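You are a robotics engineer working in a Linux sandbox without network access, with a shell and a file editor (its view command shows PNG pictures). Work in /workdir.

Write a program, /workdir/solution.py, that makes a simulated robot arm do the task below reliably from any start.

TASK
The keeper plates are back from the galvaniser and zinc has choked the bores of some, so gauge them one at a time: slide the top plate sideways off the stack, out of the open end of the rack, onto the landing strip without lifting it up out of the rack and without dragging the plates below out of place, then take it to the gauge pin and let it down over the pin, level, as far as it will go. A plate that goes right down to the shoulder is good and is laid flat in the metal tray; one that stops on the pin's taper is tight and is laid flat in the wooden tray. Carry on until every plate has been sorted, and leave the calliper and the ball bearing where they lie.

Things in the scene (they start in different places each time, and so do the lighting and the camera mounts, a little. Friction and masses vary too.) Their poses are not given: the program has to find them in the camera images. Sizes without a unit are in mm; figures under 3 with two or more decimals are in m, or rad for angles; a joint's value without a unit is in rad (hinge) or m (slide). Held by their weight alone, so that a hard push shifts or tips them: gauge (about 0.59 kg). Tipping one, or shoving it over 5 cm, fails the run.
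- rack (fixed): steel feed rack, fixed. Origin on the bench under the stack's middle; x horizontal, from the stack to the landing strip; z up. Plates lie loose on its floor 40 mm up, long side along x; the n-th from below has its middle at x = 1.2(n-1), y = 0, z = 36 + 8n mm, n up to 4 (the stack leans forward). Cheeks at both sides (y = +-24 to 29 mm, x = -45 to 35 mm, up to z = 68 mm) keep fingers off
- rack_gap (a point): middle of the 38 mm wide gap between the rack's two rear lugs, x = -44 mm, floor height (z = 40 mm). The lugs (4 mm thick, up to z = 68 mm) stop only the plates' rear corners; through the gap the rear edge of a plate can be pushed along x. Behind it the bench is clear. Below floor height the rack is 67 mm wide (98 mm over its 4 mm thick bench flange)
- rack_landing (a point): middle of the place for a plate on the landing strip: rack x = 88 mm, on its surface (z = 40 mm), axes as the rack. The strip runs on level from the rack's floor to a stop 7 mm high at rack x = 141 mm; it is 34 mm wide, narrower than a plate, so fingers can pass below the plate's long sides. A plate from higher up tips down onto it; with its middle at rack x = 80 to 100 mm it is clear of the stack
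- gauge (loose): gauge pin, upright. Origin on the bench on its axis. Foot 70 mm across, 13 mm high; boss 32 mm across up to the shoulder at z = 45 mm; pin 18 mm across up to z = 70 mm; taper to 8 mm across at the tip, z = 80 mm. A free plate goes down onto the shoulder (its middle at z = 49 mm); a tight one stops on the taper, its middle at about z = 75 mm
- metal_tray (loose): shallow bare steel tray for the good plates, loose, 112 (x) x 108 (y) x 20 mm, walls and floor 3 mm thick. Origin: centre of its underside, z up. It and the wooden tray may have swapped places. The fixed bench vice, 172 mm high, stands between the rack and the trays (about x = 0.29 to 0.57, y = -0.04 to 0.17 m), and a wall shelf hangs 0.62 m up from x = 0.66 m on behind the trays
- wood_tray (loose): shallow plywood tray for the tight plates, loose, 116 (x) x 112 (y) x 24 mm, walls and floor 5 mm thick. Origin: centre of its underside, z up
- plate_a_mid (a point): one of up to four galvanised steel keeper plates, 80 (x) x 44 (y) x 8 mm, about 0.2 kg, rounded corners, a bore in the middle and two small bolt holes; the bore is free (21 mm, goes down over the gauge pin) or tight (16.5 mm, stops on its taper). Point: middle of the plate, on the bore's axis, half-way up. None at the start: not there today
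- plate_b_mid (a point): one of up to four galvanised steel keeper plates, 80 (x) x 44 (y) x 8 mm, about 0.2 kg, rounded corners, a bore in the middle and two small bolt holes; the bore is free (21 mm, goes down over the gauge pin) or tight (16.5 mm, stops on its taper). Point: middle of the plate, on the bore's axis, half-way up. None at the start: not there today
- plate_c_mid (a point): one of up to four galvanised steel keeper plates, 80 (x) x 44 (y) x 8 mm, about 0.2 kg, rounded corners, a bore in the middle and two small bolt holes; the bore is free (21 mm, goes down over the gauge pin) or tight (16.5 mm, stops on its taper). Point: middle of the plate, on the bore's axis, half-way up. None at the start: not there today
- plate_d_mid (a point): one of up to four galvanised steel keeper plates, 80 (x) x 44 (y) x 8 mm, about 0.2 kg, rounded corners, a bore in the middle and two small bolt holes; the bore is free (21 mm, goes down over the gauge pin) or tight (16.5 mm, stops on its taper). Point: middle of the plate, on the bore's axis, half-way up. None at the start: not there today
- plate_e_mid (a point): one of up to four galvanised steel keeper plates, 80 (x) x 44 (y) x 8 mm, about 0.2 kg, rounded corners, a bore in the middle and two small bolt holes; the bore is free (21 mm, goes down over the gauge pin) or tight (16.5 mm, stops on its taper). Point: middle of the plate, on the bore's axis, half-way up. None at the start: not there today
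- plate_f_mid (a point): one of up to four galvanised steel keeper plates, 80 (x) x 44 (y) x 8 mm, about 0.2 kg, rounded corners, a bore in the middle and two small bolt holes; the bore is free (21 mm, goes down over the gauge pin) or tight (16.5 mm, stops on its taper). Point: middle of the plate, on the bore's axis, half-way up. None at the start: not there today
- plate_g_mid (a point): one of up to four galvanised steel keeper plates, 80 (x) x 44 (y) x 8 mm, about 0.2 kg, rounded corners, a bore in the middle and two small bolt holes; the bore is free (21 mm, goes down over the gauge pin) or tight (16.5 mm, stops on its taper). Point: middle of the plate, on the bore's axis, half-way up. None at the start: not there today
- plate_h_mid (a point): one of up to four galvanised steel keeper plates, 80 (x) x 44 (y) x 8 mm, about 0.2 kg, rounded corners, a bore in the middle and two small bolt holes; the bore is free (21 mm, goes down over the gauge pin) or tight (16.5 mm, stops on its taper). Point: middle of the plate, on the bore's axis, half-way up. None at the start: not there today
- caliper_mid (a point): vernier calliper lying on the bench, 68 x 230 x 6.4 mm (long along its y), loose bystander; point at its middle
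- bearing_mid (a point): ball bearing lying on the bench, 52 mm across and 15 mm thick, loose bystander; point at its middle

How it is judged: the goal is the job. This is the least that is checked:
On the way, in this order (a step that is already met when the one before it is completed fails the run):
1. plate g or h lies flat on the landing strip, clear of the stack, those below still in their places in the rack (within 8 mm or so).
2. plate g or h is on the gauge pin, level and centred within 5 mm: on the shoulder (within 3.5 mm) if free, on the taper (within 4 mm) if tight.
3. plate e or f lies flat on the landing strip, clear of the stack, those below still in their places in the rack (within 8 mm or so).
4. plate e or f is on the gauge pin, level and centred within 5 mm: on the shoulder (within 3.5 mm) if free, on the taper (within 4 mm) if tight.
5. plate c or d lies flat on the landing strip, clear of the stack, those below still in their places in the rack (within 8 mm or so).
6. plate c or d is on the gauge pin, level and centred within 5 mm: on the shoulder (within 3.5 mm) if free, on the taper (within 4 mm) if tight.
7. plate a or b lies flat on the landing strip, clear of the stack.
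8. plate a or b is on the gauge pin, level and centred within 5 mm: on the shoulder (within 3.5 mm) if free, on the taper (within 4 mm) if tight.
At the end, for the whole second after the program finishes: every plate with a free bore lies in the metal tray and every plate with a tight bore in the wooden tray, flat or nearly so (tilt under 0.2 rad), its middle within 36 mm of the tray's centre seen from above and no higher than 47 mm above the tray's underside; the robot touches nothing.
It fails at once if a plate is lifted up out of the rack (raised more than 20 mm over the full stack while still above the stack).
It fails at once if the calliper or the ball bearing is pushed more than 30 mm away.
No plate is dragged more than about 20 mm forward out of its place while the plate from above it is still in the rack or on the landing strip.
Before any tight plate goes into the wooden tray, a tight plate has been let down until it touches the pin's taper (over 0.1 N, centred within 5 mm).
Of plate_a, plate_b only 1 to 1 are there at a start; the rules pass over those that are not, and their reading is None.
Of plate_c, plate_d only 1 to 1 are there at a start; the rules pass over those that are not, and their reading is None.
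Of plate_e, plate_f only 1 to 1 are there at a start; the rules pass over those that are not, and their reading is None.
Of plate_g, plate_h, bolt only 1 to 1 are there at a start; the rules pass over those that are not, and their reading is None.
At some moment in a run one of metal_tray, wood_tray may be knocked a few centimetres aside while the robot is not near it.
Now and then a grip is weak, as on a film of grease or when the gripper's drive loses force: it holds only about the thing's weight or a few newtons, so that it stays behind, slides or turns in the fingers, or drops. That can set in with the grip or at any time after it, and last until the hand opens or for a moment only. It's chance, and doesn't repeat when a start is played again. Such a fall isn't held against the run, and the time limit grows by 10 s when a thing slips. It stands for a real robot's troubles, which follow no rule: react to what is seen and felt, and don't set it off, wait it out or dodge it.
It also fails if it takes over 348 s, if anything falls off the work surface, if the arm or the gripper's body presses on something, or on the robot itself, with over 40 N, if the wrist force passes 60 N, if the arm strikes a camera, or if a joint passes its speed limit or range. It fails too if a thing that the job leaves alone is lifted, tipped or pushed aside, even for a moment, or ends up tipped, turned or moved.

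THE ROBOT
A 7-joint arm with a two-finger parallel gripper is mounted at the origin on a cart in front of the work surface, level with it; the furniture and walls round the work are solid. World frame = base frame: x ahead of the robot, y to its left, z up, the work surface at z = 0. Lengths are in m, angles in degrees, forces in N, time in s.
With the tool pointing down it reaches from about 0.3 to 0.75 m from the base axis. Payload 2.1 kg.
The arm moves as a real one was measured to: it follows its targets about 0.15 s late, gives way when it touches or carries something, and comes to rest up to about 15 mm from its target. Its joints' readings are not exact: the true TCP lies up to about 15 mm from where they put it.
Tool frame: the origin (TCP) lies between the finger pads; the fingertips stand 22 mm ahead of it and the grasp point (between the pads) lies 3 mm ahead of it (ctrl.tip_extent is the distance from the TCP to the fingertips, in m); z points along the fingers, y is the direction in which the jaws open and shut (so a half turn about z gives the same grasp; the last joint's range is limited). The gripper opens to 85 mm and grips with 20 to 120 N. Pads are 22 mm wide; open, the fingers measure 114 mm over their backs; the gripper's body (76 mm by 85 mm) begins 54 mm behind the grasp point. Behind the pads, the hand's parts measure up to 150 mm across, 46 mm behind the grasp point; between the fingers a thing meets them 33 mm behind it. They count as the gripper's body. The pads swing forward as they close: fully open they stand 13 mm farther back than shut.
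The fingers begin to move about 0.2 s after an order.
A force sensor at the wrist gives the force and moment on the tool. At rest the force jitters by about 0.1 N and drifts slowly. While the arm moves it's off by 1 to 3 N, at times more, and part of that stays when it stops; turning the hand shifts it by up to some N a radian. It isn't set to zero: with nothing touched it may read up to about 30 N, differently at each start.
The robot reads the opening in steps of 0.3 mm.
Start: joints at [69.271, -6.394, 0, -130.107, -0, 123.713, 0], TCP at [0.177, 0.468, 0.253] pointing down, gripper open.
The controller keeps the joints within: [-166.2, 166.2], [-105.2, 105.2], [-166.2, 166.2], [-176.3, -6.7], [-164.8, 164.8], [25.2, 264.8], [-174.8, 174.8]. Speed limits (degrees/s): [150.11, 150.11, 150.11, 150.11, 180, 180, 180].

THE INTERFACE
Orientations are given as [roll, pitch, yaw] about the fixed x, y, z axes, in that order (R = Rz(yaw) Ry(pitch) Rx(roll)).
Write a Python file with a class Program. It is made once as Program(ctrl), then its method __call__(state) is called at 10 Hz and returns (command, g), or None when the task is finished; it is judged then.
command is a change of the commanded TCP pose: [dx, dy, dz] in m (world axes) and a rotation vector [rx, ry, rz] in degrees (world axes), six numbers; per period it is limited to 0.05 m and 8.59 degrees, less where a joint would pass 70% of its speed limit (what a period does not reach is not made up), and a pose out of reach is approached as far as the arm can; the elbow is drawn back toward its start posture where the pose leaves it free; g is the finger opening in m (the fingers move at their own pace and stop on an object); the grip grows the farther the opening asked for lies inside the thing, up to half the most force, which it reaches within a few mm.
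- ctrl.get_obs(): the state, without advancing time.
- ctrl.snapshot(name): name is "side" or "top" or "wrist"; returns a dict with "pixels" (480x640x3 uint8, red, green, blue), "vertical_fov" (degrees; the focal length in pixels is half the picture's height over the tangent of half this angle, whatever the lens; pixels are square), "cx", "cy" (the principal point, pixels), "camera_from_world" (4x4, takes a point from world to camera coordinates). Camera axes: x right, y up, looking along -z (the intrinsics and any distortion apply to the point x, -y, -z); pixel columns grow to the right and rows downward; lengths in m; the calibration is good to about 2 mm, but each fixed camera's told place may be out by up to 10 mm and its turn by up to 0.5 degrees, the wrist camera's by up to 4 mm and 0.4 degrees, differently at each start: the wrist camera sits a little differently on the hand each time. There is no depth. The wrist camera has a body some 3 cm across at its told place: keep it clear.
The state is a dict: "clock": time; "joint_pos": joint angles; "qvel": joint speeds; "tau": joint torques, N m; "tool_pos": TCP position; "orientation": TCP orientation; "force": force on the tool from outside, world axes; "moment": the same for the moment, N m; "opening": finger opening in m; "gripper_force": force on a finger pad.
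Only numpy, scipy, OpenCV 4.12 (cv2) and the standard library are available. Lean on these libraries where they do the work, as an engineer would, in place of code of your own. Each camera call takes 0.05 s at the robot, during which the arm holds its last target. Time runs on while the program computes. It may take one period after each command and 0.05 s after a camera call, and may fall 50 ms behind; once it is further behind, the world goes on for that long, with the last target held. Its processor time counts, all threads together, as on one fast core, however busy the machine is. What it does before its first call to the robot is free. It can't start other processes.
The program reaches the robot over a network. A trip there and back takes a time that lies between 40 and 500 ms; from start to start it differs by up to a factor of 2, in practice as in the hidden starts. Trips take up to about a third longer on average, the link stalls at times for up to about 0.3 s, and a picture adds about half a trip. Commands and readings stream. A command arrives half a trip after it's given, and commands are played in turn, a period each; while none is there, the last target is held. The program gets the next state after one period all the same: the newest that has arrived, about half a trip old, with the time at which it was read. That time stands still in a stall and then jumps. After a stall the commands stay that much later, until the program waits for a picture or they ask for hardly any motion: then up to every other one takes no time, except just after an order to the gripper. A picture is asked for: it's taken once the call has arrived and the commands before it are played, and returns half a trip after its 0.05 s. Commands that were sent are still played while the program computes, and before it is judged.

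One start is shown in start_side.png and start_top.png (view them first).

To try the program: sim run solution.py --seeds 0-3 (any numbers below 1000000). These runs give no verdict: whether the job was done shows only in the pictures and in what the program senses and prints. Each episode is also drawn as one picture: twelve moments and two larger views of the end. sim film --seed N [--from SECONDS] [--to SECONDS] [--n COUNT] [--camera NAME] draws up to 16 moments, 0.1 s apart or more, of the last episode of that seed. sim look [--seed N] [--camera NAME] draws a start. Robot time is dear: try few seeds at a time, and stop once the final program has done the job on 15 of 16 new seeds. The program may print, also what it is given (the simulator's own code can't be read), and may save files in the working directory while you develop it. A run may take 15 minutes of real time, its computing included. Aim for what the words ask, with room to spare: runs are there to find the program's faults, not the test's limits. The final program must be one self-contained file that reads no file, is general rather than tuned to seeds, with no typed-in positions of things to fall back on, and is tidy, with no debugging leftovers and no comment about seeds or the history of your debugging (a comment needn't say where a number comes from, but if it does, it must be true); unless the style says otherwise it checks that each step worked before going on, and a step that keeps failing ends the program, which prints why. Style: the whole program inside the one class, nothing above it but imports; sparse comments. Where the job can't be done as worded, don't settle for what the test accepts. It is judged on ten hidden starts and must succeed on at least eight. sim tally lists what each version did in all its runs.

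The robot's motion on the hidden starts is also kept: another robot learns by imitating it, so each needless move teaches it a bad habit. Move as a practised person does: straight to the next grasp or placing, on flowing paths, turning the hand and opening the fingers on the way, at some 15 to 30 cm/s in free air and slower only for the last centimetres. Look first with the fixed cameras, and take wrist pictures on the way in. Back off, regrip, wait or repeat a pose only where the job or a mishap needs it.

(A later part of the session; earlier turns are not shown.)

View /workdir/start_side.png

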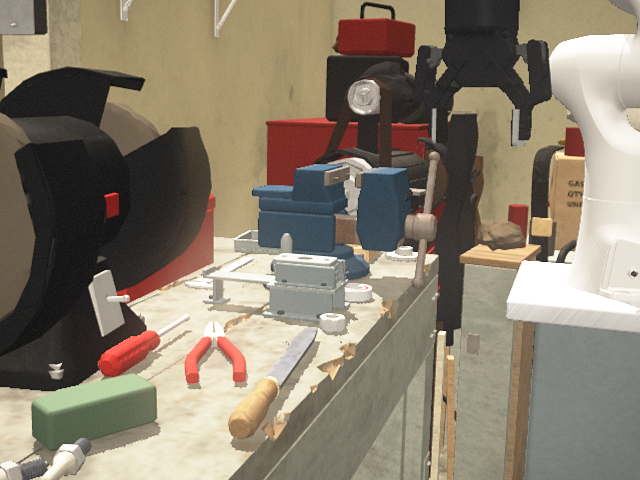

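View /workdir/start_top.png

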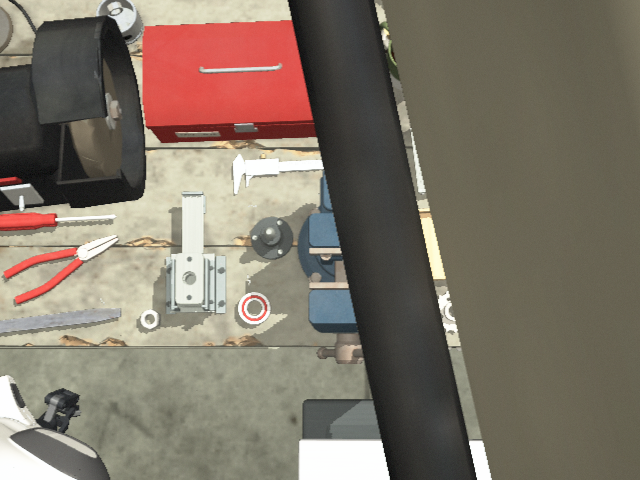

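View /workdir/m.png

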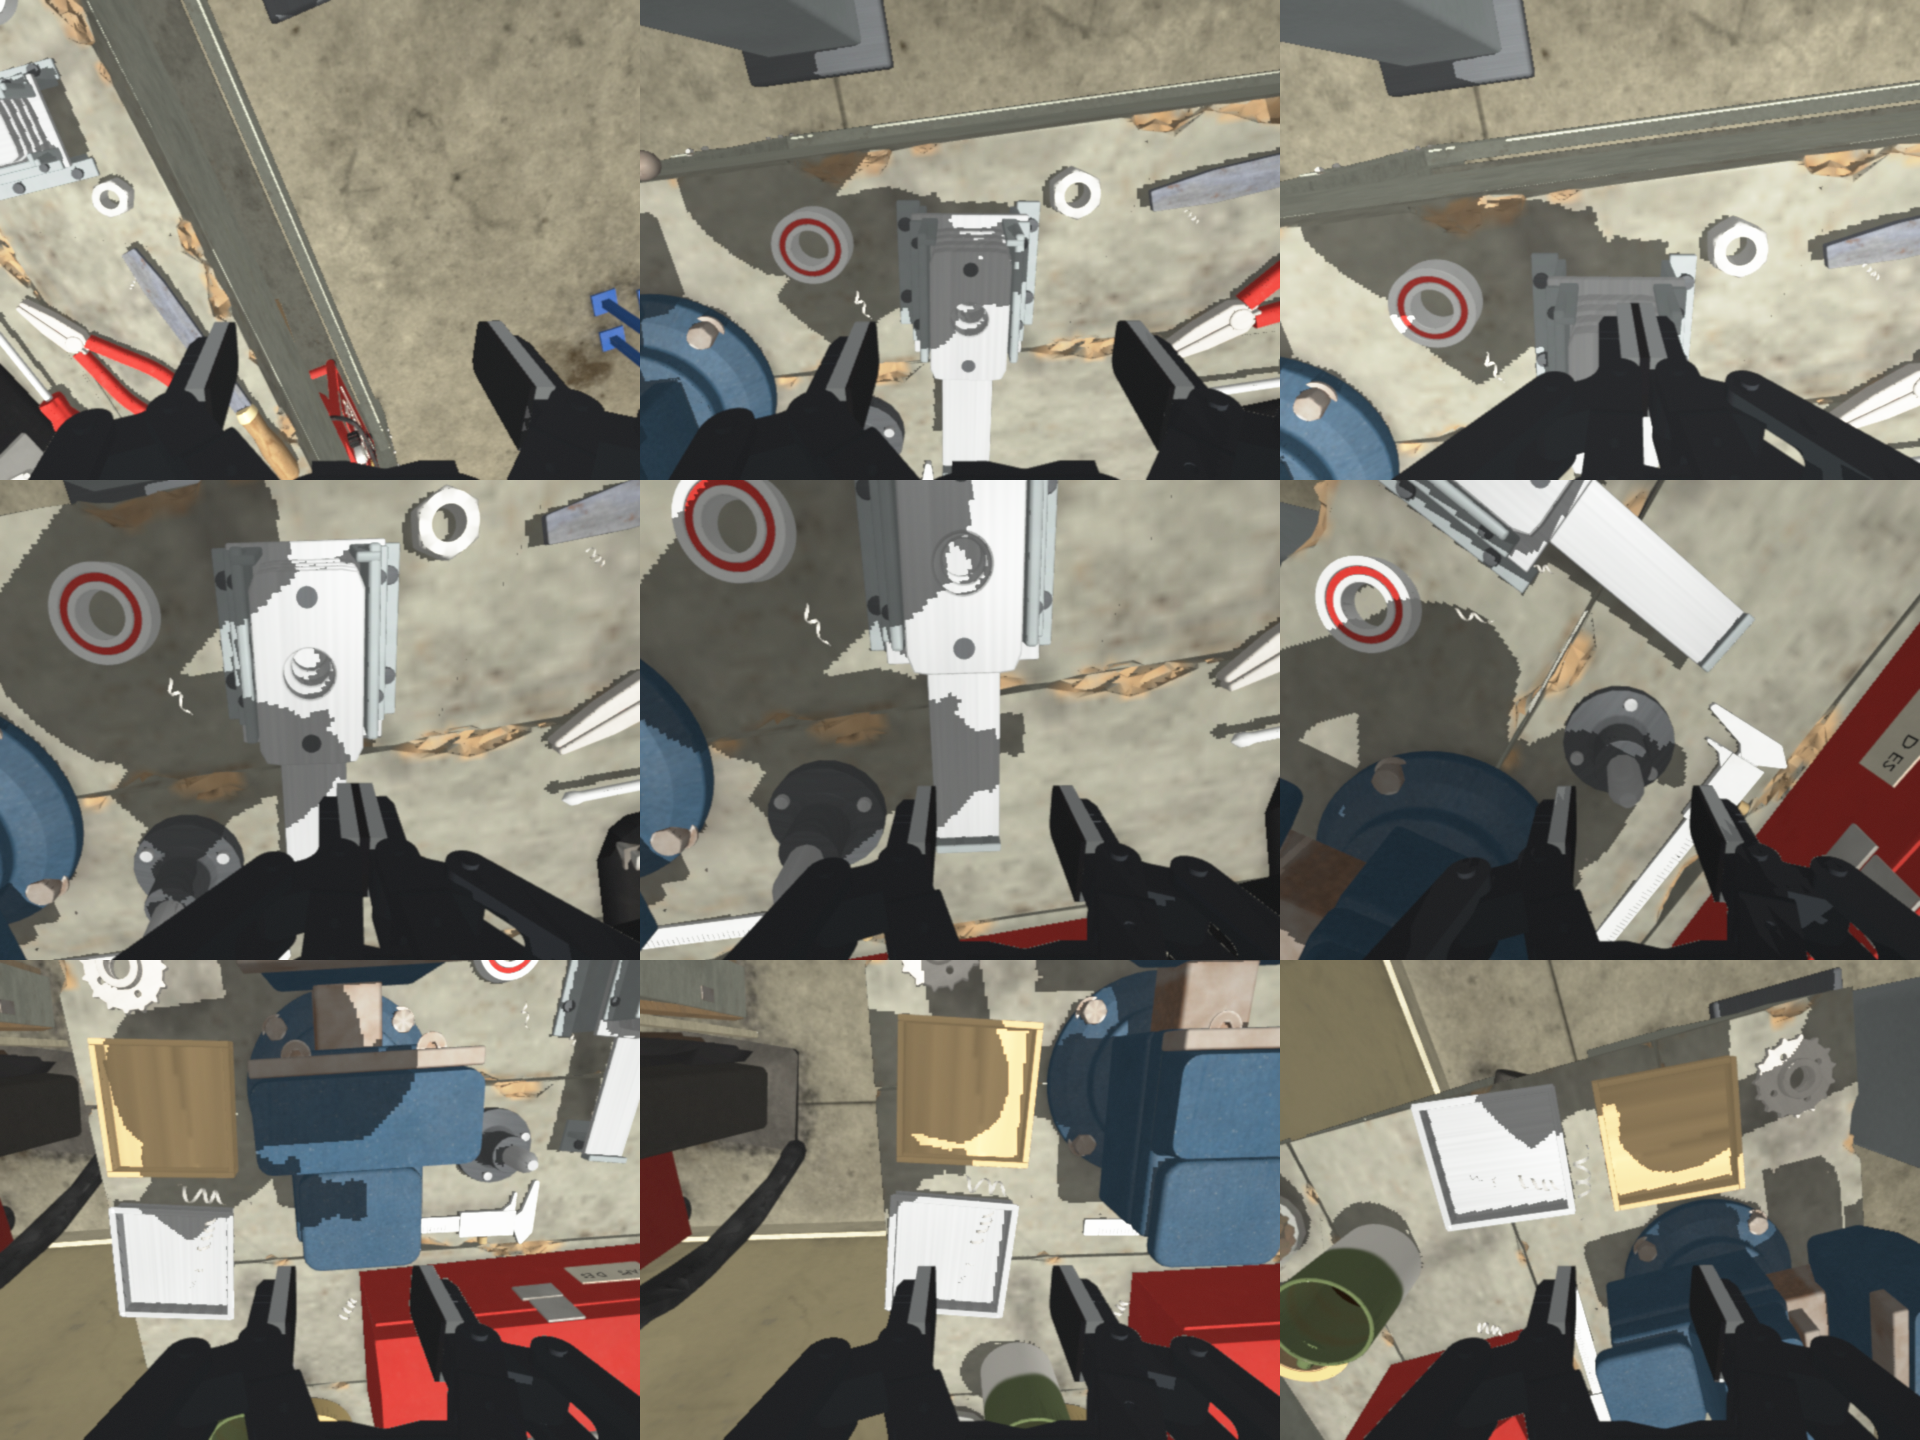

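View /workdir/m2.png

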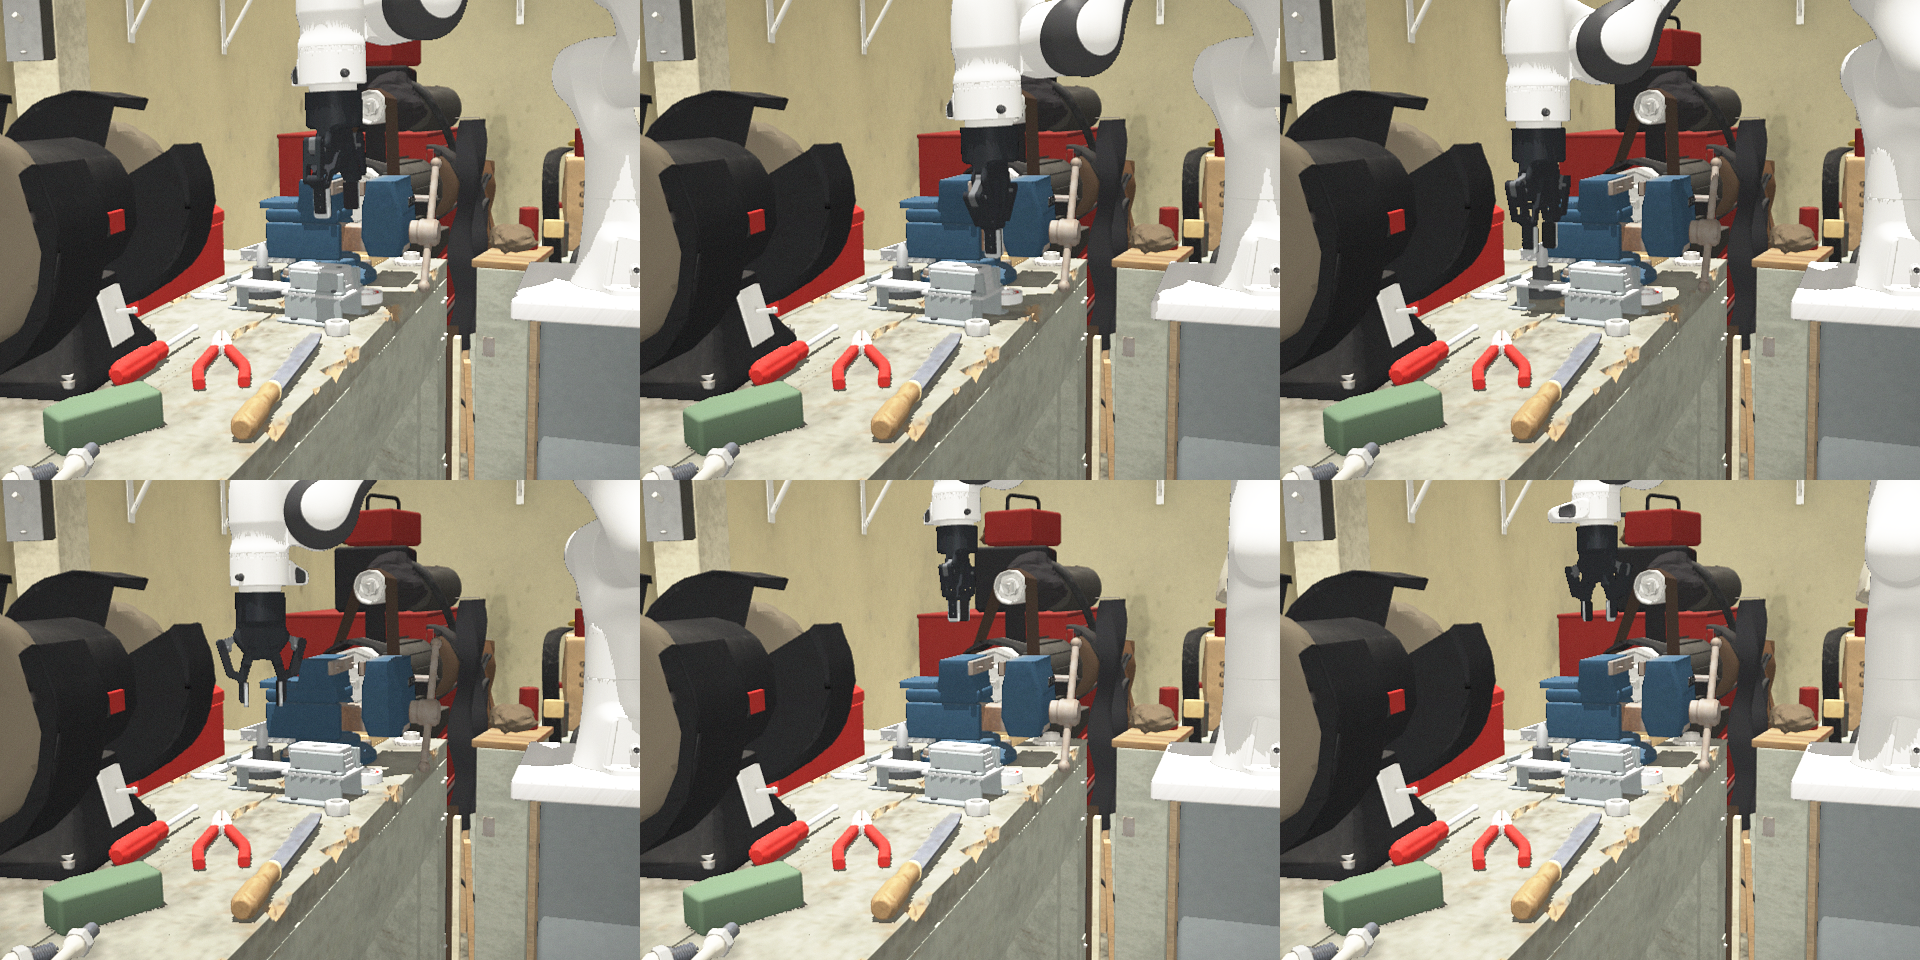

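```bash
cd /workdir; cat > kin.py <<'E'
import numpy as np
from scipy.spatial.transform import Rotation as Rot
DH=[(0,.333,0),(0,0,-90),(0,.316,90),(.0825,0,90),(-.0825,.384,-90),(0,0,90),(.088,0,90)]
def fk(q,L=0.2628):
    T=np.eye(4); ax=[];org=[]
    for (a,d,al),t in zip(DH,q):
        ca,sa,c,s=np.cos(np.radians(al)),np.sin(np.radians(al)),np.cos(t),np.sin(t)
        T=T@np.array([[c,-s,0,a],[s*ca,c*ca,-sa,-d*sa],[s*sa,c*sa,ca,d*ca],[0,0,0,1]])
        ax.append(T[:3,2]);org.append(T[:3,3])
    p=T[:3,3]+L*T[:3,2]; ax=np.array(ax)
    return p,T[:3,:3],np.vstack([np.cross(ax,p-np.array(org)).T,ax.T])
E
python3 -c "
from kin import *
import pickle,cv2
np.set_printoptions(precision=4,suppress=True,linewidth=200)
L,P=pickle.load(open('log/p1.pkl','rb'))
for i in (0,50,220,280):
    st=L[i][0];p,R,J=fk(np.radians(st['joint_pos']),0)
    print(st['joint_pos'],R.T@(st['tool_pos']-p),Rot.from_matrix(R).as_euler('xyz',True),st['orientation'])
for n,p,st,k in P:
    if n=='wrist':
        T=np.eye(4);T[:3,:3]=Rot.from_euler('xyz',st['orientation'],True).as_matrix();T[:3,3]=st['tool_pos']
        X=np.linalg.inv(p['camera_from_world']@T);print(X[:3,3],Rot.from_matrix(X[:3,:3]).as_euler('xyz',True),st['clock'])
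w=[p[1]['pixels'][...,::-1] for p in P if p[0]=='wrist']
z=lambda a,k:cv2.resize(a,None,fx=k,fy=k,interpolation=cv2.INTER_CUBIC)
cv2.imwrite('m.png',np.hstack([z(w[3][40:400,190:430],3),z(w[4][40:400,210:480],3)]))
g=lambda a:(255*(a/255.)**.5).astype('uint8')
cv2.imwrite('m2.png',np.vstack([z(g(w[0][290:440,160:580]),4),z(g(w[5][190:400,160:580]),4)]))
"
```

View /workdir/m.png

View /workdir/m2.png

```text
[  69.2704   -6.0899    0.0003 -130.0687   -0.      123.7215    0.0003] [-0.     -0.      0.2584] [180.       0.2574  69.2705] [180.       0.2574  69.2705]
[  47.5368    4.8223   -3.3979 -140.2559    0.0002  143.9292   50.719 ] [-0.     -0.      0.2584] [178.9364   0.5012  -6.5758] [178.9364   0.5012  -6.5758]
[  31.6199   13.9218   -7.9402 -124.1172    1.7084  138.5962   81.1378] [-0.     -0.      0.2584] [-179.4105   -0.8602  -58.4953] [-179.4105   -0.8602  -58.4953]
[  -2.0269   -0.4675   -6.557  -123.8677   -0.5142  122.8116  -74.5142] [ 0.     -0.      0.2584] [-179.5294    0.5204   66.2138] [-179.5294    0.5204   66.2138]
[-0.0836  0.012  -0.1201] [161.0702   0.0049 -90.0399] 0.825
[-0.0836  0.012  -0.1202] [161.0639   0.0009 -90.0444] 4.1833
[-0.0836  0.012  -0.1201] [161.0637  -0.0004 -90.0441] 7.3
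[-0.0837  0.012  -0.1201] [161.0669   0.0018 -90.0477] 20.0417
[-0.0836  0.012  -0.1201] [161.0522  -0.0133 -90.0429] 22.425
[-0.0836  0.0121 -0.12  ] [160.9927  -0.0048 -90.0706] 25.75
[-0.0835  0.0087 -0.1204] [161.0275   0.037  -88.4972] 28.75
[-0.0836  0.012  -0.1201] [161.0702   0.0075 -90.0402] 31.3167
[-0.0836  0.012  -0.1201] [161.0685   0.0053 -90.0396] 34.8917
```

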